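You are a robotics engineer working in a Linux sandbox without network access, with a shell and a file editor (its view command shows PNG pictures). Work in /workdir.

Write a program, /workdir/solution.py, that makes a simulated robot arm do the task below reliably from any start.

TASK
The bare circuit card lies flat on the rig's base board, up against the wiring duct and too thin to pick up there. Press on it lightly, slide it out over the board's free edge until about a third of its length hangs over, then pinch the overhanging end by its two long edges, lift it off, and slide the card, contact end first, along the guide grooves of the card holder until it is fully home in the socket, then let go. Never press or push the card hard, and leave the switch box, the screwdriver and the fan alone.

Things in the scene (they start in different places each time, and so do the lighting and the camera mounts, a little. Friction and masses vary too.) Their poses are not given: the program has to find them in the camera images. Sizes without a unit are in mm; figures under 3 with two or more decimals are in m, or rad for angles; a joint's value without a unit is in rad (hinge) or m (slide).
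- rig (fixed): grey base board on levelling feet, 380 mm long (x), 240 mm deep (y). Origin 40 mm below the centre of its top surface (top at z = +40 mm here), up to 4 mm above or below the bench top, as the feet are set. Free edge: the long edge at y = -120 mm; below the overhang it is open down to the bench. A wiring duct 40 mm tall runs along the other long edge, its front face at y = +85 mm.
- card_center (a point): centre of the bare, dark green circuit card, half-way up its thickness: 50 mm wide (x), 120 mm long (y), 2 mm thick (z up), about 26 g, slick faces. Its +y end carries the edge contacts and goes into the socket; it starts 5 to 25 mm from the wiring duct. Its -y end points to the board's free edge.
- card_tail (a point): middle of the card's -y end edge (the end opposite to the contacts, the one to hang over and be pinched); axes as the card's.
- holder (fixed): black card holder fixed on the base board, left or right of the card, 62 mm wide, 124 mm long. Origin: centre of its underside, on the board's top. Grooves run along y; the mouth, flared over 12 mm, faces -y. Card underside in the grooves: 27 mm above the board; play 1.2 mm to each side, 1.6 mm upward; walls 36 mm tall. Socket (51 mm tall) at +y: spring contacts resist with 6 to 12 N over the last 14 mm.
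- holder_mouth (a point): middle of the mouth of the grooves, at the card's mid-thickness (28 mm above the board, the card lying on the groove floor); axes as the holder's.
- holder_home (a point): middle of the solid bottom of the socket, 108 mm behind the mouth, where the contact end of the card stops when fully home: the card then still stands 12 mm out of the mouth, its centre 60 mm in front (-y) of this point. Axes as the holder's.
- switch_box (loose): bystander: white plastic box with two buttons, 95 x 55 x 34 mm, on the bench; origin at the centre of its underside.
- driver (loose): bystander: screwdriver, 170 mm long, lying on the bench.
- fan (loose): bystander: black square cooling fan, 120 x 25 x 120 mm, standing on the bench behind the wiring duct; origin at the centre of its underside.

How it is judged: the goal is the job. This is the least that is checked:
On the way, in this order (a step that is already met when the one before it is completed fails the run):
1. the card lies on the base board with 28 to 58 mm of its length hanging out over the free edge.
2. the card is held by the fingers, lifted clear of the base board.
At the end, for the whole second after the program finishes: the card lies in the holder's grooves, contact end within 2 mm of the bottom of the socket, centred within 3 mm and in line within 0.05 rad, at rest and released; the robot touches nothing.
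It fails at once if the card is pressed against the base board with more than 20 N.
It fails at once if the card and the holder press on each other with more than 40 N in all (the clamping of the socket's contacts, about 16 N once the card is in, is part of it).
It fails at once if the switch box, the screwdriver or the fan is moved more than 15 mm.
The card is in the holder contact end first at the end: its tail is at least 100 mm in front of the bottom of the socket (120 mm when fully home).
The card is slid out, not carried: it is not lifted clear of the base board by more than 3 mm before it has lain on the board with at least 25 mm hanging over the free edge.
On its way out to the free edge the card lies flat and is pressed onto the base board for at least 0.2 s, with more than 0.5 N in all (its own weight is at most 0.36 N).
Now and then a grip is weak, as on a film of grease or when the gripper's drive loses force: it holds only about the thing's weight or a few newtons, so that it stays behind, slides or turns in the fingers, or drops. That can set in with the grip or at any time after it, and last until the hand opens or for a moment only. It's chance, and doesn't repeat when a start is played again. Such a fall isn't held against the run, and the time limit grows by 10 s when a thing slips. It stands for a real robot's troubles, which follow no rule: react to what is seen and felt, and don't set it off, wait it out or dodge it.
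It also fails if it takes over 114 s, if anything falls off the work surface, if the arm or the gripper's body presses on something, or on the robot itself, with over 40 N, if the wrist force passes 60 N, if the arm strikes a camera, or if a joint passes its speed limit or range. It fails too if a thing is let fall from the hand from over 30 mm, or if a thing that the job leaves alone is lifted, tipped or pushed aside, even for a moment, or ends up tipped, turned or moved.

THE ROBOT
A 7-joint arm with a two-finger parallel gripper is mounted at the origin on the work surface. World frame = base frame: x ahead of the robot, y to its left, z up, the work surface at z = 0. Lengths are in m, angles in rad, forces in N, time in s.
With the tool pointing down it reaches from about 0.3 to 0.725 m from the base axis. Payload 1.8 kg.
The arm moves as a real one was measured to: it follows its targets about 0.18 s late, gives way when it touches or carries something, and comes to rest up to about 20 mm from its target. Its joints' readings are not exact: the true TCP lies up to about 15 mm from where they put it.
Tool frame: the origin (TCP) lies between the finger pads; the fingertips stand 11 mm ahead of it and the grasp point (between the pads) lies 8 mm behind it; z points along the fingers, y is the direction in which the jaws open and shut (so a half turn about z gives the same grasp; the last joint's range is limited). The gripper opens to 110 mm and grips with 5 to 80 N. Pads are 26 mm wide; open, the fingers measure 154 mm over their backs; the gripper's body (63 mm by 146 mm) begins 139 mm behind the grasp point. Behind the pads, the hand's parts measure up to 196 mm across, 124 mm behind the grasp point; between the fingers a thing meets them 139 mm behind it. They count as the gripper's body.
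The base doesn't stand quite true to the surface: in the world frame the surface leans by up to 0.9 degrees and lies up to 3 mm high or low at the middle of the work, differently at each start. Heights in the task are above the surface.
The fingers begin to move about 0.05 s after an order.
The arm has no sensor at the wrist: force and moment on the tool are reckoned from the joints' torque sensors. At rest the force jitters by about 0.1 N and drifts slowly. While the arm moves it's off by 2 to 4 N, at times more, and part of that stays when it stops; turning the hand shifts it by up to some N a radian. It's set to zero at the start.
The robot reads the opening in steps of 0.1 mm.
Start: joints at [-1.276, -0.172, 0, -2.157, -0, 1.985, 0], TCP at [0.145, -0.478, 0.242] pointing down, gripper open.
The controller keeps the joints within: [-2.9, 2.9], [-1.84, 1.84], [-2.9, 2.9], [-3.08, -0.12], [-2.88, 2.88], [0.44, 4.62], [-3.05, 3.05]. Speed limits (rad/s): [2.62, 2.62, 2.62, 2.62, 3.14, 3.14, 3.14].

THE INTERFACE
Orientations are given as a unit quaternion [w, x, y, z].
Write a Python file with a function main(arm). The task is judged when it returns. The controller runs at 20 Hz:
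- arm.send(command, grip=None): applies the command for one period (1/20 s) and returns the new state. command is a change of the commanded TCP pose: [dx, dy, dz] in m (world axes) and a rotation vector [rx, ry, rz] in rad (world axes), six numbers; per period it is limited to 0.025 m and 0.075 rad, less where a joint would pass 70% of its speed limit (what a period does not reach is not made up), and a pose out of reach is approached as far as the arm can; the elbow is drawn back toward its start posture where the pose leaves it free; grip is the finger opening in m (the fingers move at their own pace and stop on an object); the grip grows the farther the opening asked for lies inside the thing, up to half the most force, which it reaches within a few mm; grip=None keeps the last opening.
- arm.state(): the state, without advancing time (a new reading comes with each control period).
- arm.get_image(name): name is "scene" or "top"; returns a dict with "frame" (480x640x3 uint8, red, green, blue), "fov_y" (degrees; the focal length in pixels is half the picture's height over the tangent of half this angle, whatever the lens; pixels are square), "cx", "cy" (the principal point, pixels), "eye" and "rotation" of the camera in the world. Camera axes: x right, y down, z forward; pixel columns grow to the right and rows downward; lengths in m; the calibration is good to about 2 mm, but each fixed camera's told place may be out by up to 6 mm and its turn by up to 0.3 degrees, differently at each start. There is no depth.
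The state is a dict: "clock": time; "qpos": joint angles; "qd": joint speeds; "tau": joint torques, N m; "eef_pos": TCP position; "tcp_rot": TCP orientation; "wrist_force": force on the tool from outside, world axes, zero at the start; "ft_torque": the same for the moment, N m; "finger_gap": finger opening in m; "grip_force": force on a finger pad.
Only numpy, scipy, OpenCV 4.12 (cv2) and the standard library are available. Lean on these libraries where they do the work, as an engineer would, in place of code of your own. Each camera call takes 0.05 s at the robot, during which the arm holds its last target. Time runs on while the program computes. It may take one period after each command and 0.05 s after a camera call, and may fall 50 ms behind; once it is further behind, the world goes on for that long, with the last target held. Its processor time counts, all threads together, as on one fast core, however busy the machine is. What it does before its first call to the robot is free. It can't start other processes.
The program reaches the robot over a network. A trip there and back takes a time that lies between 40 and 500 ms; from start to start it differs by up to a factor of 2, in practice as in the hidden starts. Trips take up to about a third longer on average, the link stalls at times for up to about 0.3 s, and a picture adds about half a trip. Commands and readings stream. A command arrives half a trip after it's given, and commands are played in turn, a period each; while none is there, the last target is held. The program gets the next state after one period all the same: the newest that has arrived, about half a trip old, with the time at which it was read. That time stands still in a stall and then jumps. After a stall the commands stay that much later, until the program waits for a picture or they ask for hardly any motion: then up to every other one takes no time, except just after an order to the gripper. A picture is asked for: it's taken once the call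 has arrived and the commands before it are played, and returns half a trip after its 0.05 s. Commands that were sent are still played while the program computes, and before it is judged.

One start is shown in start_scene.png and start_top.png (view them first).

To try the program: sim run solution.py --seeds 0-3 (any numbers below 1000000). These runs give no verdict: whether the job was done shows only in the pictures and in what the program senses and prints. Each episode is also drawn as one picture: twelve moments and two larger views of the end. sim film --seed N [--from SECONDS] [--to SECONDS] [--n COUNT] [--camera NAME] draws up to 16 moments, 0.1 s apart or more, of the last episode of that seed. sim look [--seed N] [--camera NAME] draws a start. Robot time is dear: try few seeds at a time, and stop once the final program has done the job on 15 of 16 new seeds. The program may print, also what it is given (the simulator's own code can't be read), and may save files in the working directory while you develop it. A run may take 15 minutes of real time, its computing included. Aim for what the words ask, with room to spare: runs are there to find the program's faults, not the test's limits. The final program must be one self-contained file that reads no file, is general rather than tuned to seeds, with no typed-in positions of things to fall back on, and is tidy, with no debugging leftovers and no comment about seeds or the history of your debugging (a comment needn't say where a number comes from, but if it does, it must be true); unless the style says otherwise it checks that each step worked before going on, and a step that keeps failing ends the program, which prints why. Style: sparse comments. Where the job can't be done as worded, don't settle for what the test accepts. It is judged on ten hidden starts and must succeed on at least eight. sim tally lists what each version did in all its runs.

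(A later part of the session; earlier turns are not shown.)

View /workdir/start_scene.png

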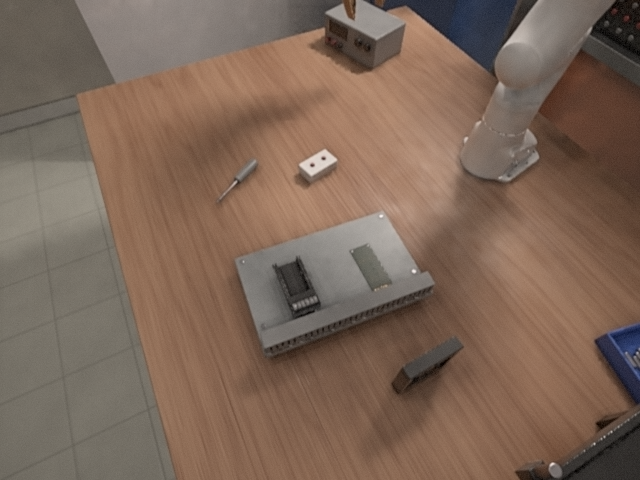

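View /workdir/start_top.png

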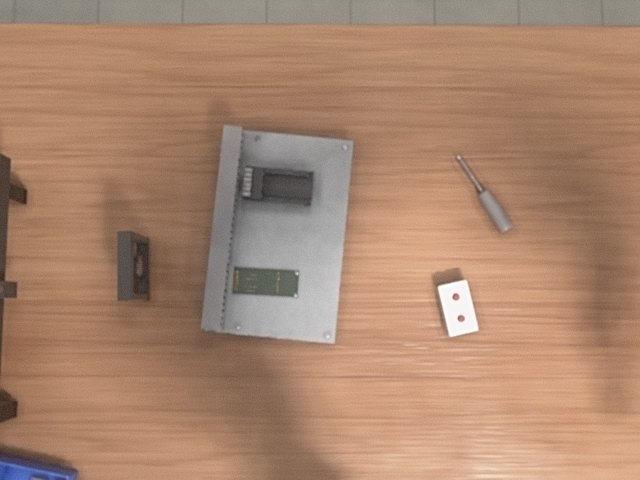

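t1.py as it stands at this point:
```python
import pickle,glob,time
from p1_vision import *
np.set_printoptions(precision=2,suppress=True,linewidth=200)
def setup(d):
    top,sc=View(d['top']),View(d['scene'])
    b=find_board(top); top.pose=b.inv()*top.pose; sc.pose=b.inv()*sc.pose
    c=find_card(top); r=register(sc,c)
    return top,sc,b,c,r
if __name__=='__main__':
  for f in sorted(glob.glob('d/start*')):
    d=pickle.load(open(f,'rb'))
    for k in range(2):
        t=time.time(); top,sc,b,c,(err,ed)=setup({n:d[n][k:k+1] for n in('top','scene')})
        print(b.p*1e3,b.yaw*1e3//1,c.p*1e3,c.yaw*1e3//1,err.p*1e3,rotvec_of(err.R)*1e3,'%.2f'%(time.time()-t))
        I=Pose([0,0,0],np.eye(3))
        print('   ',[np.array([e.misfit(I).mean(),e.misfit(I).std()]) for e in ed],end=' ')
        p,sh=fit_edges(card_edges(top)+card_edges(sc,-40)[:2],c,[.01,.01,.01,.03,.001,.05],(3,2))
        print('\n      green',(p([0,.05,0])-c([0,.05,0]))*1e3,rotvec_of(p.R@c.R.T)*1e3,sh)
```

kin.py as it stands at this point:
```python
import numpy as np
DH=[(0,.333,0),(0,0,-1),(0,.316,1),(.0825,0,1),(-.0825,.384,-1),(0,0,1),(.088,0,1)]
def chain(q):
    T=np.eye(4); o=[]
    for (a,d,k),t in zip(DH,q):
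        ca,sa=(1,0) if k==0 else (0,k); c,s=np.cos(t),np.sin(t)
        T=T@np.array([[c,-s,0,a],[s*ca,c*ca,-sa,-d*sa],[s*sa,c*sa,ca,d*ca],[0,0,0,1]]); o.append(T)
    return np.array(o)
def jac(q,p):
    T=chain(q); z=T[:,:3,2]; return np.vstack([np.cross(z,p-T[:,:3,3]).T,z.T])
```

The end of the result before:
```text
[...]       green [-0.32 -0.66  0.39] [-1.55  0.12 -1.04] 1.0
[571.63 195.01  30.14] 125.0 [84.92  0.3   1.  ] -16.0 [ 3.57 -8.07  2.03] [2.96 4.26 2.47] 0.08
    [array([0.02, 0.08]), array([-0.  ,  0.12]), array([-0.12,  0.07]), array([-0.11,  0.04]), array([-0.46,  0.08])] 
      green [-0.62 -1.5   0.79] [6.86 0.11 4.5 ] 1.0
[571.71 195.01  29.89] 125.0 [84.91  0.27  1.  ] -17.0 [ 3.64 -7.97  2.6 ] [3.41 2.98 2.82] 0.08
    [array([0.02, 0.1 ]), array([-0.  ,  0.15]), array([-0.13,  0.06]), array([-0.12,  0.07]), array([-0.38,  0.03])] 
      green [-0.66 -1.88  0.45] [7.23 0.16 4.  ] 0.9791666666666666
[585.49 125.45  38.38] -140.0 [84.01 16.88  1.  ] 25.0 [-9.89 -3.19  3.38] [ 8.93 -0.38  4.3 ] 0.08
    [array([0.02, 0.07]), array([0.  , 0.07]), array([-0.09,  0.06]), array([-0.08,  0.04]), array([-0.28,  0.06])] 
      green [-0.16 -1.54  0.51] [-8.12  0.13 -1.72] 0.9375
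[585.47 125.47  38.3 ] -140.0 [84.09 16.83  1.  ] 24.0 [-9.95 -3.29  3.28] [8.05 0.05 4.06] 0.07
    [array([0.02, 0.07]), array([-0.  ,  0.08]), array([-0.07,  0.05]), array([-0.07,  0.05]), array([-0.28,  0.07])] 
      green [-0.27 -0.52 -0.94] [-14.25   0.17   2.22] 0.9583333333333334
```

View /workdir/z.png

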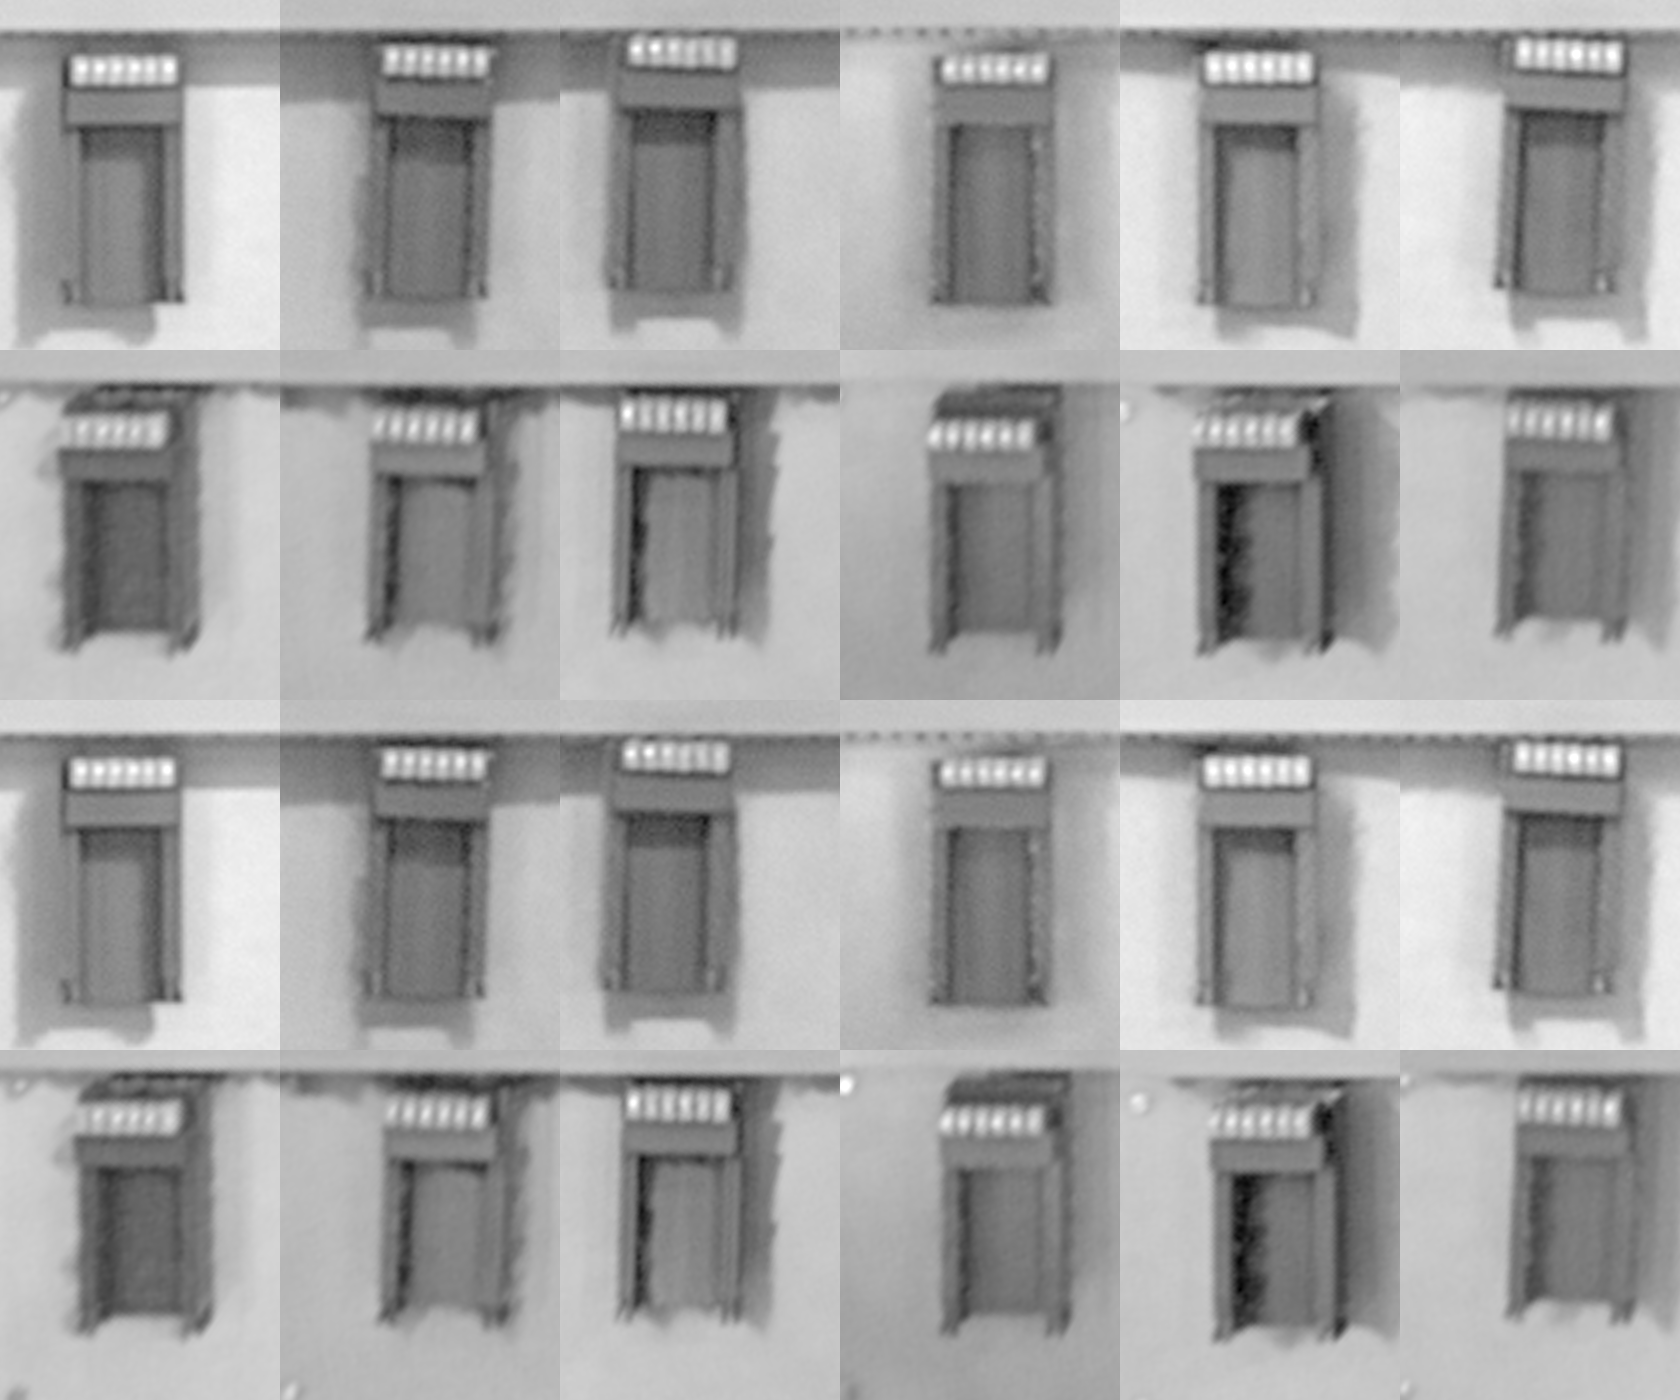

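```bash
cd /workdir; cat >> p1_vision.py <<'E'


def holder_edges(top, scene):
    """Edges of the holder, in a frame on the board below the middle of its mouth."""
    edges = []
    for view in top, scene:
        edges += [Edge(view, view.light, (-22, 110, 50), (22, 110, 50), -Y, 4),
                  Edge(view, view.light, (-22, 123, 50), (22, 123, 50), Y, 4)]
    for s in -1, 1:
        edges += [Edge(top, top.light, (s * 26, 112, 50), (s * 26, 121, 50), s * X, 4),
                  Edge(top, top.light, (s * 22, 14, 36), (s * 22, 82, 36), -s * X, 1.5),
                  Edge(top, -top.light, (s * 31, 14, 36), (s * 31, 82, 36), s * X, 2),
                  Edge(scene, scene.light, (s * 22, 14, 36), (s * 22, 82, 36), -s * X, 1.5)]
    return edges + [Edge(scene, -scene.light, (-31, 14, 36), (-31, 82, 36), -X, 2),
                    Edge(top, top.light, (-18, 88, 41), (18, 88, 41), -Y, 2),
                    Edge(top, -top.light, (-18, 0, 20), (18, 0, 20), -Y, 2)]


def find_holder(top, scene):
    xs, ys = np.arange(-0.19, 0.19, MM), np.arange(-0.1, 0.11, MM)
    plan = np.log(np.maximum(top.plan(top.light, xs, ys, 45 * MM), 5))
    gx, gy = np.meshgrid(np.arange(-40, 41), np.arange(-6, 131))
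    best = []
    for yaw in np.arange(-0.15, 0.151, 0.025):
        u, v = gx * np.cos(yaw) + gy * np.sin(yaw), gy * np.cos(yaw) - gx * np.sin(yaw)
        pattern = np.where((abs(u) < 26) & (abs(v - 116.5) < 6.5), 1.5,
                           np.where((abs(u) < 31) & (abs(v - 63) < 63), 0, 0.6))
        _, score, _, (i, j) = cv2.minMaxLoc(cv2.matchTemplate(
            plan, cv2.GaussianBlur(pattern.astype(np.float32), (0, 0), 1.5), cv2.TM_CCOEFF_NORMED))
        best.append((score, xs[i + 40], ys[j + 6], yaw))
    score, x, y, yaw = max(best)
    holder, share = fit_edges(holder_edges(top, scene), Pose([x, y, 0], turn(yaw * Z)),
                              [0.005, 0.005, 0, 0, 0, 0.05], (2.5, 1.5, 1))
    print('holder',score,x,y,yaw,share)
    if score < 0.5 or share < 0.4:
        raise Failure("the card holder is not in view")
    return holder
E
cat > t4.py <<'E'
from t1 import *
M=[]
for f in sorted(glob.glob('d/start*')):
    d=pickle.load(open(f,'rb')); top,sc,b,c,_=setup(d)
    t=time.time();h=find_holder(top,sc); print(h.p*1e3,h.yaw,time.time()-t)
    ed=holder_edges(top,sc); m=[]
    for e in ed: e.trace(h,1.5); m.append(e.misfit(h)[e.found].mean() if e.found.mean()>.4 else np.nan)
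    M.append(m)
for e,m in zip(ed,np.array(M).T): print('top' if e.view is top else 'scn',e.points.mean(0)*1e3,e.down,m,'%.2f %.2f'%(np.nanmean(m),np.nanstd(m)))
L,I,_,_=pickle.load(open('d/ex2.pkl','rb'))
top,sc,b,c,_=setup({'top':[I[0][2]],'scene':[I[1][2]]})
rows=[]
for k in (2,4,6,8):
    s=I[k][3]; tool=b.inv()*Pose(s['eef_pos'],from_quat(s['tcp_rot'])); print(tool.p,tool.R[:,0])
    gy,gz=np.meshgrid(np.arange(-75,75,.33)*MM,np.arange(-120,40,.33)*MM)
    P=tool(np.dstack([0*gy-.013,gy,gz]))
    rows.append(np.vstack([sample(I[k+j][2]['frame'],View([I[k+j][2]],v.pose).project(P))[...,::-1] for j,v in enumerate((top,sc))]))
cv2.imwrite('z.png',np.hstack(rows))
E
python3 t4.py 2>&1 | grep -v Warn
```

View /workdir/z.png

```text
holder 0.6744429469108582 -0.09499999999999992 -0.05199999999999996 -2.7755575615628914e-17 0.7840909090909091
[-93.43 -52.3    0.  ] 0.00458976504031797 0.07691144943237305
holder 0.6089454889297485 -0.08499999999999991 -0.04699999999999996 -0.05000000000000002 0.8409090909090909
[-82.51 -47.26   0.  ] -0.03815866490289594 0.06784653663635254
holder 0.6907174587249756 0.07100000000000023 -0.042999999999999955 -0.025000000000000022 0.7045454545454546
[ 69.97 -44.46   0.  ] -0.025708224775345217 0.0725090503692627
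holder 0.817192018032074 -0.0789999999999999 -0.05199999999999996 -2.7755575615628914e-17 0.9204545454545454
[-79.31 -52.02   0.  ] -0.003748969043184872 0.06522274017333984
holder 0.5538316369056702 0.07800000000000024 -0.023999999999999938 -2.7755575615628914e-17 0.17045454545454544
Traceback (most recent call last):
  File "/workdir/t4.py", line 5, in <module>
    t=time.time();h=find_holder(top,sc); print(h.p*1e3,h.yaw,time.time()-t)
                    ~~~~~~~~~~~^^^^^^^^
  File "/workdir/p1_vision.py", line 269, in find_holder
    raise Failure("the card holder is not in view")
p1_vision.Failure: the card holder is not in view
```

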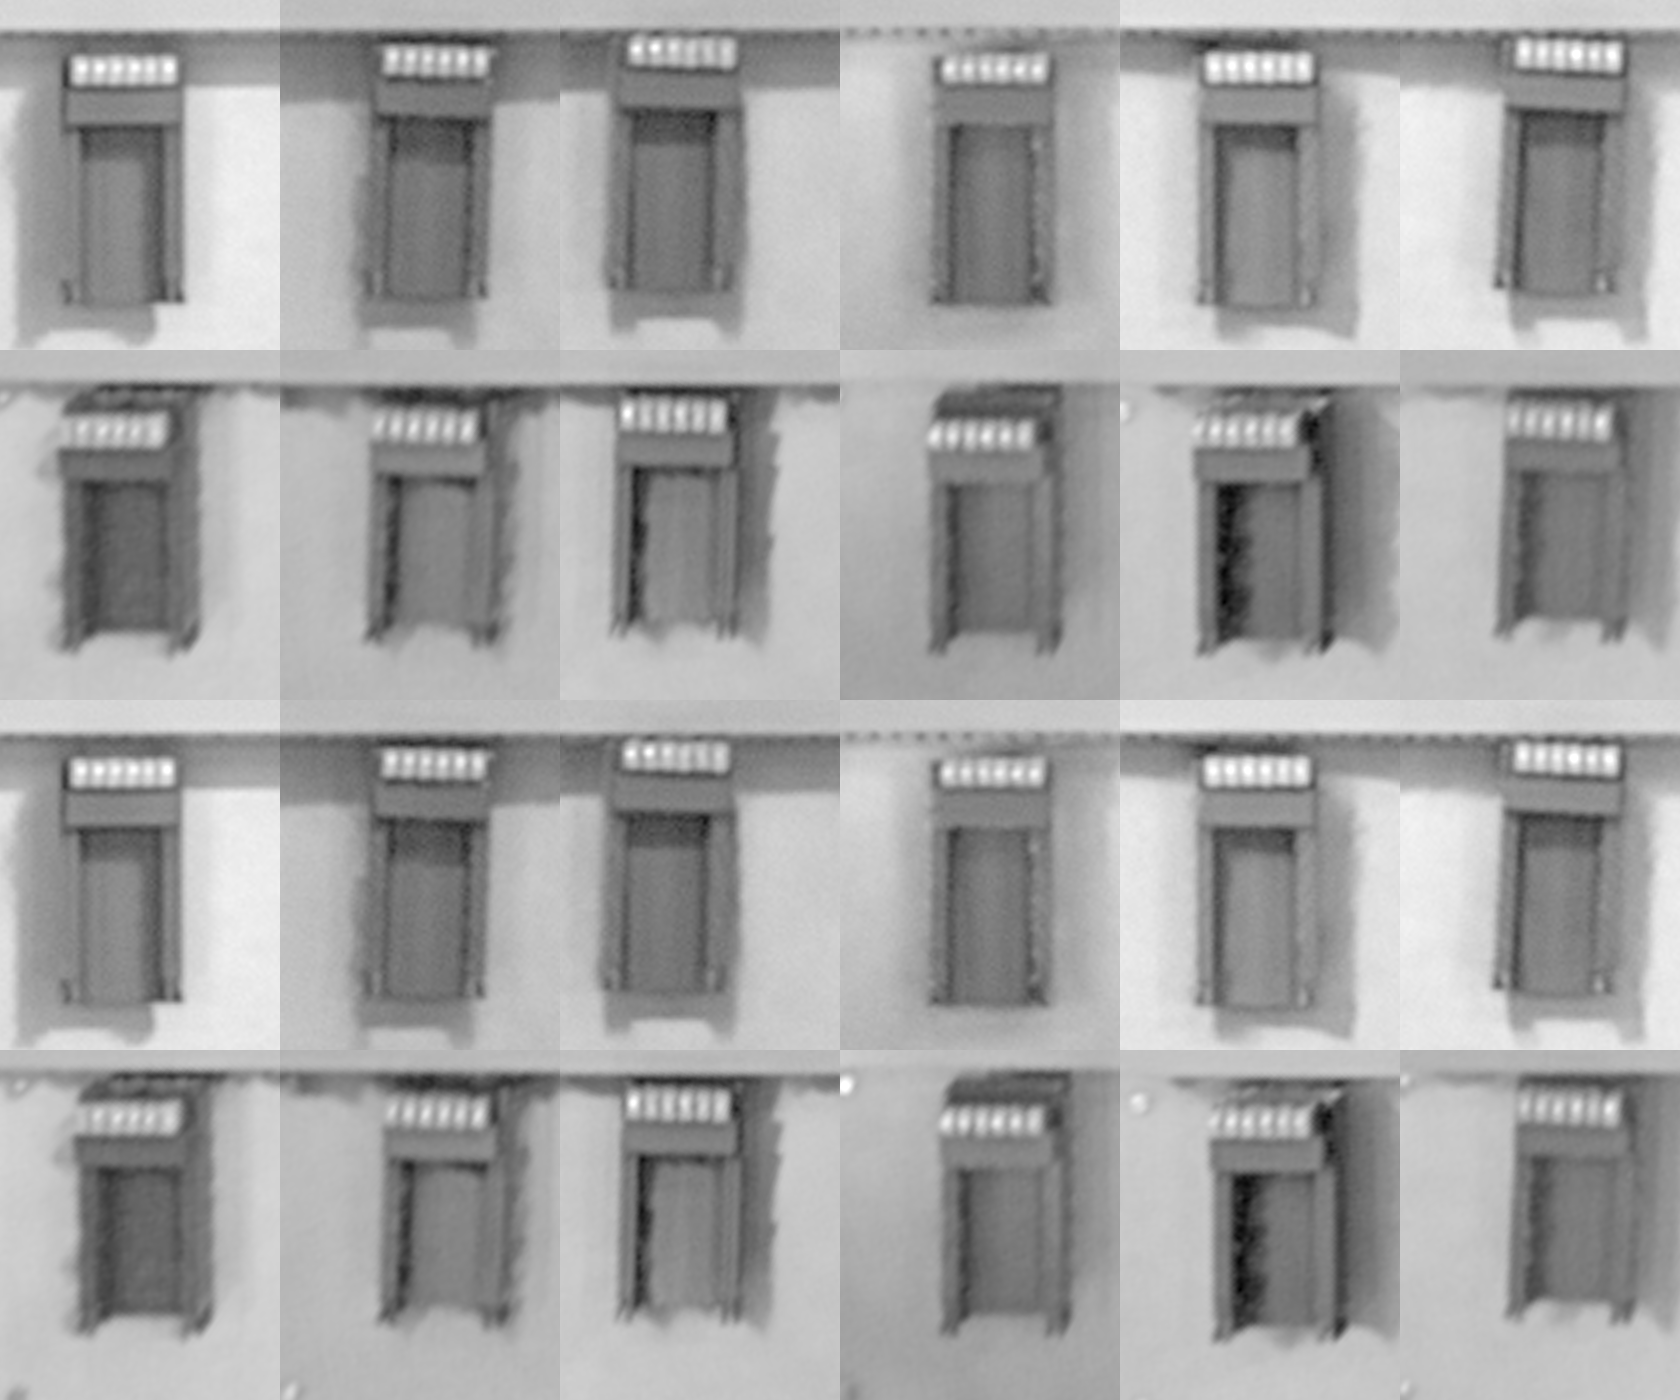

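```bash
cd /workdir; python3 - <<'E'
s=open('p1_vision.py').read()
s=s.replace('''def find_holder(top, scene):
    xs, ys = np.arange(-0.19, 0.19, MM), np.arange(-0.1, 0.11, MM)
''','''def find_holder(top, scene, card):
    left, right = (-0.19, card.p[0] - 0.025) if card.p[0] > 0 else (card.p[0] + 0.025, 0.19)
    xs, ys = np.arange(left, right, MM), np.arange(-0.1, 0.097, MM)
''')
open('p1_vision.py','w').write(s)
E
sed -i 's/find_holder(top,sc)/find_holder(top,sc,c)/' t4.py; python3 t4.py 2>&1 | grep -v Warn
```

View /workdir/z.png

```text
holder 0.6744415163993835 -0.09499999999999992 -0.05199999999999996 -2.7755575615628914e-17 0.7840909090909091
[-93.43 -52.3    0.  ] 0.00458976504031797 0.05613064765930176
holder 0.6089468002319336 -0.08499999999999991 -0.04699999999999996 -0.05000000000000002 0.8409090909090909
[-82.51 -47.26   0.  ] -0.03815866490289594 0.039824724197387695
holder 0.6903918981552124 0.0702754841272839 -0.042999999999999955 -0.025000000000000022 0.7045454545454546
[ 69.96 -44.46   0.  ] -0.02576050575580007 0.06479692459106445
holder 0.8171912431716919 -0.0789999999999999 -0.05199999999999996 -2.7755575615628914e-17 0.9204545454545454
[-79.31 -52.02   0.  ] -0.003748969043184872 0.05693650245666504
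holder 0.5520021319389343 -0.08299999999999991 -0.05199999999999996 0.024999999999999967 0.7613636363636364
[-85.6  -52.06   0.  ] 0.008062361067834168 0.05394577980041504
holder 0.6779808402061462 -0.0739999999999999 -0.04499999999999996 -0.025000000000000022 0.8068181818181818
[-77.07 -45.74   0.  ] -0.04728786189062871 0.05101656913757324
top [ -0. 110.  50.] [-0. -1. -0.] [-0.33 -0.77 -0.08 -0.13 -0.08 -0.12] -0.25 0.25
top [ -0. 123.  50.] [0. 1. 0.] [ 0.02 -0.03 -0.17  0.18 -0.53 -0.29] -0.14 0.23
scn [ -0. 110.  50.] [-0. -1. -0.] [-0.01 -0.36 -0.21  0.34 -0.85 -0.39] -0.25 0.37
scn [ -0. 123.  50.] [0. 1. 0.] [-1.15 -0.59 -1.21 -0.01  0.14 -0.82] -0.61 0.52
top [-26.  116.5  50. ] [-1. -0. -0.] [0.13 0.5  0.12 0.33 0.11 0.12] 0.22 0.15
top [-22.  48.  36.] [1. 0. 0.] [-0.01  0.05  0.3   0.08  0.15  0.28] 0.14 0.11
top [-31.  48.  36.] [-1. -0. -0.] [ 0.29 -0.32 -1.13  0.57  0.38  0.02] -0.03 0.57
scn [-22.  48.  36.] [1. 0. 0.] [-0.53 -0.24 -0.25  0.25 -0.25 -0.31] -0.22 0.23
top [ 26.  116.5  50. ] [1. 0. 0.] [0.27 0.43 0.03 0.28 0.14 0.42] 0.26 0.14
top [22. 48. 36.] [-1. -0. -0.] [-0.55 -0.02 -0.41 -0.25 -0.6  -0.75] -0.43 0.24
top [31. 48. 36.] [1. 0. 0.] [ 0.23  0.1    nan -0.57   nan -0.76] -0.25 0.42
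scn [22. 48. 36.] [-1. -0. -0.] [ 0.23  0.63  0.41 -0.3  -0.11  0.17] 0.17 0.31
scn [-31.  48.  36.] [-1. -0. -0.] [ 0.25  0.18  0.42 -0.09  0.08  0.14] 0.16 0.16
top [-0. 88. 41.] [-0. -1. -0.] [1.38 0.67 1.36 0.92 1.23 1.6 ] 1.19 0.31
top [-0.  0. 20.] [-0. -1. -0.] [-0.65   nan -0.77 -0.48   nan -1.53] -0.86 0.40
[-0.01 -0.05  0.09] [ 0.02 -0.83 -0.56]
[-0.   -0.03  0.04] [-0.01 -0.83 -0.56]
[0.07 0.02 0.04] [ 0.01 -0.82 -0.58]
[0.07 0.02 0.02] [-0.   -0.82 -0.58]
```

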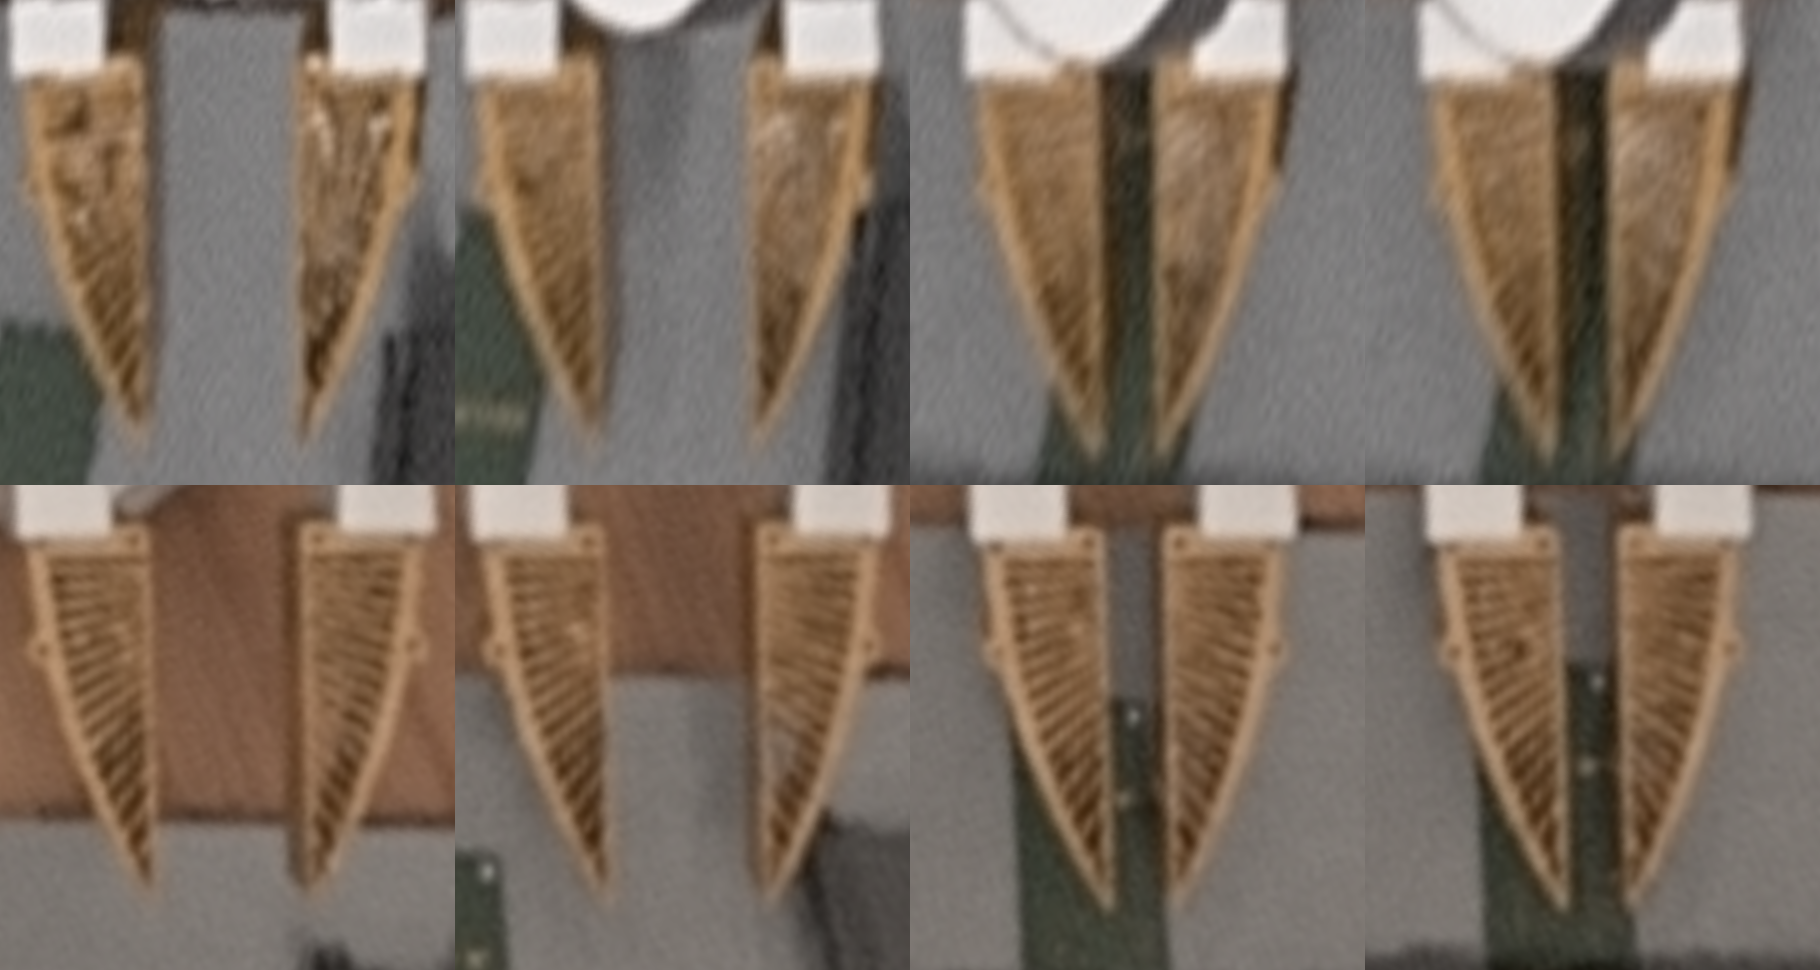

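```bash
cd /workdir; python3 - <<'E'
s=open('p1_vision.py').read()
a=s.index('def holder_edges'); b=s.index('def find_holder')
s=s[:a]+'''def holder_edges(top, scene):
    """Edges of the holder, in a frame on the board below the middle of its mouth."""
    edges = [Edge(top, top.light, (-22, 109.5, 50), (22, 109.5, 50), -Y, 4),
             Edge(top, top.light, (-22, 123.3, 50), (22, 123.3, 50), Y, 4),
             Edge(top, top.light, (-18, 90, 41), (18, 90, 41), -Y, 2),
             Edge(scene, scene.light, (-22, 109.5, 50), (22, 109.5, 50), -Y, 4, 0.6),
             Edge(scene, -scene.light, (-30.7, 14, 36), (-30.7, 82, 36), -X, 2)]
    for s in -1, 1:
        edges += [Edge(top, top.light, (s * 25.6, 112, 50), (s * 25.6, 121, 50), s * X, 4, 0.15),
                  Edge(top, top.light, (s * 21.7, 14, 36), (s * 21.7, 82, 36), -s * X, 1.5),
                  Edge(top, -top.light, (s * 31, 14, 36), (s * 31, 82, 36), s * X, 2, 0.6),
                  Edge(scene, scene.light, (s * 22, 14, 36), (s * 22, 82, 36), -s * X, 1.5, 0.5)]
    return edges


'''+s[b:]
s+='''

def find_fingers(views, tool, gap):
    """Shift of the hand from `tool`, found from the bright rims of the fingers' upper faces."""
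    back = np.arange(4, 80, 6.0)
    outer = np.interp(back, [0, 8, 28, 48, 68, 100], [0.5, 4.5, 14, 22.5, 29.5, 36.5])
    rims = tool([(-0.013, s * (gap / 2 + w * MM), 0.011 - b * MM) for s in (-1, 1)
                 for ws in (outer, np.full_like(back, 1.5)) for b, w in zip(back, ws)])
    ridges = []
    for view in views:
        red = view.light + view.warm / 2
        ridge = cv2.GaussianBlur(red, (0, 0), 0.8) - cv2.GaussianBlur(red, (0, 0), 2.5)
        ridges.append(np.minimum(ridge, 20) * np.clip(view.warm / 40, 0, 1))
    shift = np.zeros(3)
    for step, n in (2.5 * MM, 11), (0.5 * MM, 6):
        shifts = shift + step * np.mgrid[-n:n + 1, -n:n + 1, -n:n + 1].reshape(3, -1).T
        scores = np.array([
            sample(ridge, view.project(rims + shift)
                   + (view.project(rims.mean(0) + shifts)
                      - view.project(rims.mean(0) + shift))[:, None]).mean(1)
            for view, ridge in zip(views, ridges)])
        best = scores.sum(0).argmax()
        shift = shifts[best]
    print('fingers',shift*1e3,scores[:,best])
    return shift if scores[:, best].min() > 4 else None
'''
open('p1_vision.py','w').write(s)
E
cat > t5.py <<'E'
from t1 import *
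from kin import *
L,I,_,_=pickle.load(open('d/ex2.pkl','rb'))
top,sc,b,c,_=setup({'top':[I[0][2]],'scene':[I[1][2]]})
print(c.p*1e3)
for k in range(2,len(I),2):
    s=I[k][3]; tool=b.inv()*Pose(s['eef_pos'],from_quat(s['tcp_rot']))
    t=time.time(); d=find_fingers([View([I[k+j][2]],v.pose) for j,v in enumerate((top,sc))],tool,s['finger_gap']); print(I[k][0],(tool.p+d)*1e3,time.time()-t)
np.set_printoptions(precision=1)
for i in range(84,len(L),7):
    s=L[i][3];Ji=np.linalg.pinv(jac(s['qpos'],s['eef_pos']))
    dc=Ji@np.r_[L[i-6][1]-s['eef_pos'],rotvec_of(L[i-6][2]@from_quat(s['tcp_rot']).T)]
    print(i,L[i][0],(s['qpos']-L[84][3]['qpos'])*1e3,'   ',dc*1e3)
print(L[400][3]['qpos'])
E
python3 t5.py;python3 t4.py 2>&1 | grep -v Warn
```

```text
[77.52 11.66  1.  ]
fingers [ 1.   9.  -0.5] [10.76 12.64]
g50 [ -4.97 -44.18  91.8 ] 0.05660104751586914
fingers [0.5 9.  0.5] [11.12 12.53]
g50low [ -0.99 -22.05  44.96] 0.046132564544677734
fingers [0.5 8.  0.5] [16.33 17.16]
low [68.81 27.04 36.22] 0.04423689842224121
fingers [0.5 8.  1. ] [16.69 18.57]
touch [69.46 27.41 16.56] 0.04542684555053711
fingers [1.5 9.  2. ] [18.1  18.46]
dragged [ 78.78 -70.88  15.94] 0.04397082328796387
fingers [1.  9.  2.5] [17.29 16.22]
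up [ 81.03 -78.65  48.59] 0.0460817813873291
84 go [0. 0. 0. 0. 0. 0. 0.]     [ 1.5 13.3  2.4 20.6 17.8  2.4 15.2]
91 go [ 30.4   0.  -30.4   1.1   4.9   0.    0. ]     [ 0.4 11.8  2.3 20.1 18.6 -0.7 11.5]
98 go [ 49.8   8.8 -43.2   1.1  12.6   7.4  -0. ]     [ 4.2 24.1  5.3 10.6 23.2 23.6 -0.5]
105 go [ 83.6  60.  -49.    1.1  29.9  61.3  -0. ]     [  0.9  17.2   6.6  -2.2  28.2  29.5 -23.7]
112 go [107.2  96.5 -55.8   1.1  42.9  95.2  -4.4]     [ -4.8  -0.6   5.7  -5.   26.6  17.6 -30.5]
119 go [117.   97.5 -67.1   1.1  46.6  95.7  -7.4]     [ -4.3  -2.3   6.3  -4.6  26.1  15.4 -29.4]
126 ramp0 [131.4  97.5 -81.8   1.1  50.7  95.7 -10. ]     [ -4.7  -3.1   6.2  -4.1  26.2  13.2 -29.4]
133 ramp0 [137.3  97.5 -87.9   1.1  50.7  95.7 -10. ]     [ -4.1   6.7   5.7  10.3  23.1   9.7 -25.7]
140 ramp0 [145.3  97.6 -96.2   5.1  50.7  95.7 -10. ]     [ -3.6  17.9   5.1  23.3  20.    5.5 -21.6]
147 ramp0 [ 152.1  105.5 -102.8   18.3   50.7   95.7  -10. ]     [ -3.3  21.6   4.4  27.1  16.5   1.3 -17.2]
154 ramp0 [ 157.1  118.  -107.7   34.2   50.7   95.7  -10. ]     [ -2.9  20.7   3.7  28.4  12.5  -2.8 -12.5]
161 ramp0 [ 160.6  127.  -111.1   46.1   50.7   95.7   -9.9]     [ -3.   16.6   3.5  24.   11.2  -4.9 -10.7]
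168 ramp0 [ 162.9  127.8 -113.3   47.    50.7   95.7  -10. ]     [ -3.3  15.7   3.6  23.2  11.9  -5.3 -11.1]
175 ramp0 [ 164.5  127.8 -114.7   47.    50.7   95.7  -10. ]     [ -4.5   5.6   4.6   8.7  16.8  -2.6 -16. ]
182 ramp0 [ 166.2  127.8 -116.1   47.    50.7   95.7  -10. ]     [ -5.9  -6.3   5.6  -8.2  22.5   0.7 -21.8]
189 ramp0 [ 168.1  127.8 -117.7   42.3   52.1   95.7  -10. ]     [ -7.2 -18.1   6.6 -20.5  27.    3.8 -27.6]
196 ramp0 [ 170.3  127.5 -119.9   34.7   57.    95.7  -13. ]     [ -7.5 -29.7   6.8 -29.7  28.1   6.6 -30.6]
203 ramp0 [ 173.1  120.7 -123.2   24.7   61.2   95.7  -17.1]     [ -6.9 -28.1   6.5 -26.7  27.3   7.2 -29.5]
210 ramp1 [ 176.8  119.1 -127.    23.6   62.4   95.7  -17.5]     [ -6.9 -26.7   6.4 -25.4  27.2   6.6 -29.7]
217 ramp1 [ 182.5  119.1 -128.4   23.6   65.3   95.7  -17.6]     [ -4.4 -26.7   7.4 -25.9  27.4  10.7 -25.5]
224 ramp1 [ 190.9  119.  -128.4   23.6   69.5   95.7  -17.7]     [ -3.2 -26.6   6.7 -26.4  26.9  15.5 -20.7]
231 ramp1 [ 199.   119.  -128.4   23.6   73.7   95.9  -17.7]     [ -1.7 -26.4   6.2 -26.7  26.3  20.1 -15.9]
238 ramp1 [ 207.5  119.1 -128.5   23.2   77.9  100.1  -17.7]     [ -0.9 -26.1   5.9 -26.5  25.7  20.7 -11.1]
245 ramp1 [ 214.3  119.1 -128.8   22.6   80.9  103.6  -17.7]     [ -2.1 -26.    4.4 -25.9  24.9  19.   -9.3]
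252 ramp1 [ 216.4  119.1 -131.9   22.7   81.4  103.7  -17.7]     [ -1.7 -26.1   5.  -25.8  25.   18.6  -9.8]
259 ramp1 [ 217.4  119.1 -136.8   22.7   81.5  103.7  -17.7]     [ -4.5 -26.6   3.7 -25.5  23.7  13.5 -15. ]
266 ramp1 [ 217.4  119.  -144.2   22.7   81.5  103.6  -17.7]     [ -6.3 -27.2   3.6 -25.   22.4   7.5 -21.2]
273 ramp1 [ 217.4  118.7 -151.2   22.7   81.5  103.6  -17.7]     [ -8.3 -27.3   3.3 -24.4  20.9   1.5 -27.4]
280 ramp1 [ 217.4  118.4 -158.3   22.6   81.5  103.7  -20.5]     [-10.1 -27.3   2.8 -23.7  19.5  -4.6 -30.7]
287 ramp1 [ 217.4  118.4 -163.3   22.6   81.5  103.7  -24.4]     [ -9.6 -27.5   3.4 -23.2  19.2  -7.5 -29.6]
294 ramp2 [ 217.4  118.3 -163.4   22.5   81.5  103.6  -24.4]     [ -9.6 -27.4   3.4 -23.1  19.2  -7.5 -29.6]
301 ramp2 [ 217.4  114.5 -163.4   22.5   81.5  103.7  -24.4]     [ -9.7 -31.    2.5 -22.4  16.2 -14.3 -24. ]
308 ramp2 [ 217.4  108.7 -163.4   22.    81.5  102.3  -24.4]     [ -9.6 -33.7   1.4 -20.8  12.6 -21.  -17.3]
315 ramp2 [ 217.4   99.6 -164.9   22.    81.5   94.5  -24.4]     [ -8.3 -33.    0.3 -19.5   9.3 -21.5 -10.7]
322 ramp2 [ 217.4   90.5 -166.6   22.    81.5   86.3  -24.4]     [ -6.9 -32.2  -0.6 -18.    6.  -21.7  -4. ]
329 ramp2 [ 217.4   82.2 -168.3   22.    81.5   78.8  -24.4]     [ -5.4 -27.4  -0.8 -17.1   4.7 -17.9  -1.3]
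336 ramp2 [ 217.4   80.4 -169.1   22.    81.5   77.1  -24.4]     [ -4.9 -25.6  -0.6 -17.1   4.8 -16.4  -1.3]
343 ramp2 [ 217.4   80.4 -169.5   19.3   81.5   77.1  -24.4]     [ -4.5 -18.5   0.3 -15.6   7.9  -9.6  -7.1]
350 ramp2 [ 217.4   80.4 -169.7   15.8   81.5   77.1  -24.4]     [ -4.2 -10.3   1.3 -13.3  11.6  -1.6 -13.8]
357 ramp2 [ 217.4   80.4 -169.8   10.6   81.5   77.1  -24.4]     [ -3.9  -1.9   2.2  -9.3  15.2   6.4 -20.5]
364 ramp2 [ 217.4   81.4 -169.9    6.3   81.5   77.1  -24.4]     [ -3.7   5.5   3.1  -6.2  18.8  14.4 -27.2]
371 ramp2 [ 217.4   89.2 -169.9    6.    81.5   78.   -24.4]     [ -3.9   1.4   3.7  -6.3  20.2  17.  -30. ]
378 down [ 217.4   90.9 -169.9    6.    81.5   78.8  -24.4]     [ -4.   -0.3   3.8  -6.2  20.2  16.2 -30. ]
385 down [ 218.    91.9 -169.9    6.    81.5   81.6  -24.4]     [  1.5  18.2   6.6  18.1  16.6  15.3 -18.4]
392 down [ 235.9  127.1 -168.2   47.5   81.5   91.6  -24.4]     [ 9.2 45.   5.8 56.   4.9  8.6 17.7]
399 down [ 257.4  202.8 -159.2  142.3   80.4   96.     0.8]     [ 14.4  44.   -0.9  61.1 -13.9   3.6  38.4]
406 down [ 271.2  265.8 -150.3  224.4   62.1   96.    37.3]     [ 12.2  30.4  -3.3  47.1 -13.3   0.8  33.9]
413 down [ 272.3  288.4 -145.3  253.1   53.6   96.    48.9]     [ 8.6 13.7 -3.6 26.3 -9.1  1.  27.2]
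420 touch [ 272.3  288.5 -141.7  254.    47.7   96.3   54.4]     [ 5.4 13.8 -3.6 25.3 -5.1  1.4 22.6]
427 touch [ 272.2  288.8 -141.5  254.    47.5   97.    54.4]     [ 5.2 15.2 -3.4 25.2 -4.4  2.3 21.5]
434 touch [ 268.9  294.7 -136.6  254.    46.   103.1   54.4]     [ 4.5 15.6 -3.1 24.6 -3.5  2.5 18.5]
441 touch [ 264.5  301.3 -131.   254.    44.6  109.5   54.4]     [ 4.1 15.2 -2.7 24.2 -3.   2.6 15.8]
448 touch [ 260.6  307.6 -125.8  254.    43.3  115.7   54.4]     [ 3.6 15.3 -2.3 23.7 -2.6  2.8 13.1]
455 touch [ 257.   314.1 -121.   254.    42.2  121.9   54.4]     [ 3.1 15.3 -1.9 23.5 -2.2  3.  10.2]
462 touch [ 253.6  320.4 -116.5  254.    41.1  128.1   54.4]     [ 2.6 15.4 -1.5 23.2 -1.8  3.   7.4]
469 touch [ 249.8  324.2 -111.9  254.    40.8  131.7   54.4]     [ 2.8 18.2 -1.4 23.1 -2.1  5.6  4.5]
476 touch [ 245.6  326.1 -107.9  254.    40.8  133.    54.4]     [ 3.9 22.8 -1.4 23.1 -2.4 10.4  1.4]
483 touch [ 241.5  327.6 -103.9  254.    40.8  133.9   54.4]     [ 5.  27.9 -1.4 23.1 -2.7 15.6 -1.7]
490 touch [ 237.5  328.8 -100.2  254.    40.8  134.4   54.4]     [ 6.2 31.5 -1.5 23.  -3.4 19.7 -3.6]
497 touch [234.9 329.3 -97.6 254.   40.3 134.6  54.4]     [ 6.8 31.2 -1.7 22.9 -4.2 20.  -2.9]
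504 drag [232.1 329.7 -94.8 254.   38.8 135.1  54.4]     [ 5.6 30.9 -2.5 22.6 -4.5 19.1 -3.6]
511 drag [226.5 330.6 -90.9 254.   38.8 135.1  54.4]     [ -2.8  28.4  -7.4  21.3  -8.6  10.8 -12.9]
518 drag [214.2 330.8 -89.8 254.   38.8 135.1  54.4]     [ -5.8  27.2  -8.   20.6 -13.4   2.7 -21.6]
525 drag [201.7 330.8 -89.8 254.   36.7 135.1  52.4]     [ -8.4  26.9  -7.7  20.4 -16.1  -5.1 -28.6]
532 drag [189.2 330.8 -89.9 254.1  34.8 133.9  43.7]     [-10.   26.5  -8.6  20.6 -18.6 -12.3 -28.8]
539 drag [174.5 330.8 -89.8 254.8  30.6 127.6  34.5]     [-10.   26.3  -8.8  20.8 -19.7 -14.6 -27.9]
546 drag [159.5 330.8 -89.8 255.5  25.9 119.9  25.5]     [ -9.6  26.5  -9.   21.4 -20.4 -15.4 -27. ]
553 drag [145.2 330.8 -89.8 256.2  21.1 112.2  17.1]     [ -9.8  27.3  -9.4  22.6 -21.2 -16.2 -26.8]
560 drag [130.3 330.9 -89.8 257.   16.  104.2   8.4]     [ -9.4  28.7  -9.6  24.2 -21.8 -16.5 -26.1]
567 drag [115.9 331.9 -89.9 259.1  11.1  95.6  -0. ]     [ -9.2  29.5 -10.1  25.2 -22.7 -16.3 -25.8]
574 drag [101.7 333.7 -89.8 262.2   6.5  86.8  -8.3]     [ -9.   30.1 -10.7  25.6 -23.9 -15.7 -25.6]
581 drag [ 87.7 335.9 -90.2 265.9   1.7  77.7 -16.5]     [ -8.7  30.7 -11.3  26.  -24.9 -15.1 -25.4]
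588 drag [ 74.9 338.2 -91.4 270.2  -3.   68.6 -24.4]     [ -8.8  31.4 -11.9  26.4 -25.7 -14.8 -25.6]
595 drag [ 63.4 340.5 -92.2 274.3  -7.3  60.6 -30.9]     [ -4.4  30.7  -9.9  24.6 -25.  -10.2 -21.8]
602 up [ 62.5 340.8 -92.2 275.1  -9.1  59.9 -31.1]     [ -4.2  30.5  -9.2  23.8 -23.5  -9.2 -21.4]
609 up [ 62.5 340.8 -92.2 275.8 -10.3  59.2 -31.2]     [ -4.5  25.7  -9.2  23.1 -23.3 -12.5 -18.4]
616 up [ 58.9 340.8 -92.2 282.5 -23.4  52.1 -31.1]     [ -6.1 -13.   -6.7  16.6 -19.3 -38.5   6.1]
623 up [ 50.9 322.6 -92.2 294.7 -35.5  22.5 -31.1]     [ -2.2 -31.1  -5.5   8.1 -14.8 -43.5  29.6]
630 up [ 49.3 295.3 -92.3 295.9 -38.2   1.  -24. ]     [ -0.2  -7.3  -6.4   9.1 -12.5 -27.   25.1]
[-0.2  0.4  0.2 -2.   0.7  2.2  1.1]
holder 0.6744415163993835 -0.09499999999999992 -0.05199999999999996 -2.7755575615628914e-17 0.8987341772151899
[-93.7  -52.29   0.  ] 0.0029834577858219307 0.053079843521118164
holder 0.6089468002319336 -0.08499999999999991 -0.04699999999999996 -0.05000000000000002 0.9113924050632911
[-82.55 -47.86   0.  ] -0.03832466000831419 0.02739095687866211
holder 0.6903918981552124 0.0702754841272839 -0.042999999999999955 -0.025000000000000022 0.8354430379746836
[ 69.7  -44.19   0.  ] -0.028133536156569324 0.03168153762817383
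holder 0.8171912431716919 -0.0789999999999999 -0.05199999999999996 -2.7755575615628914e-17 0.9113924050632911
[-79.65 -52.1    0.  ] -0.006761631122891804 0.030199527740478516
holder 0.5520021319389343 -0.08299999999999991 -0.05199999999999996 0.024999999999999967 0.8860759493670886
[-86.14 -51.73   0.  ] 0.0038768946433548356 0.0268857479095459
holder 0.6779808402061462 -0.0739999999999999 -0.04499999999999996 -0.025000000000000022 0.8860759493670886
[-77.54 -45.34   0.  ] -0.04925313248177811 0.026035070419311523
top [ -0.  109.5  50. ] [-0. -1. -0.] [-0.05 -0.14  0.05  0.19  0.02 -0.05] 0.00 0.10
top [ -0.  123.3  50. ] [0. 1. 0.] [ 0.19 -0.2   0.15  0.3  -0.17  0.1 ] 0.06 0.19
top [-0. 90. 41.] [-0. -1. -0.] [ 0.25 -0.11  0.11 -0.16 -0.07  0.3 ] 0.05 0.18
scn [ -0.  109.5  50. ] [-0. -1. -0.] [ 0.2   0.1  -0.09  0.6  -0.77 -0.34] -0.05 0.43
scn [-30.7  48.   36. ] [-1. -0. -0.] [ 0.21  0.05  0.35 -0.14  0.1   0.18] 0.13 0.15
top [-25.6 116.5  50. ] [-1. -0. -0.] [-0.05  0.23 -0.11  0.1  -0.1   0.06] 0.02 0.12
top [-21.7  48.   36. ] [1. 0. 0.] [0.05 0.23 0.38 0.14 0.13 0.22] 0.19 0.11
top [-31.  48.  36.] [-1. -0. -0.] [ 0.12 -0.32 -1.02  0.68  0.57  0.24] 0.04 0.58
scn [-22.  48.  36.] [1. 0. 0.] [-0.6  -0.24 -0.32  0.17 -0.39 -0.47] -0.31 0.24
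top [ 25.6 116.5  50. ] [1. 0. 0.] [-0.    0.17 -0.18  0.07 -0.12  0.06] 0.00 0.12
top [21.7 48.  36. ] [-1. -0. -0.] [-0.27  0.16 -0.16  0.02 -0.26 -0.36] -0.14 0.18
top [31. 48. 36.] [1. 0. 0.] [ 0.13  0.09   nan -0.67   nan -0.86] -0.33 0.44
scn [22. 48. 36.] [-1. -0. -0.] [ 0.31  0.65  0.48 -0.22  0.03  0.34] 0.27 0.29
[-0.01 -0.05  0.09] [ 0.02 -0.83 -0.56]
[-0.   -0.03  0.04] [-0.01 -0.83 -0.56]
[0.07 0.02 0.04] [ 0.01 -0.82 -0.58]
[0.07 0.02 0.02] [-0.   -0.82 -0.58]
```

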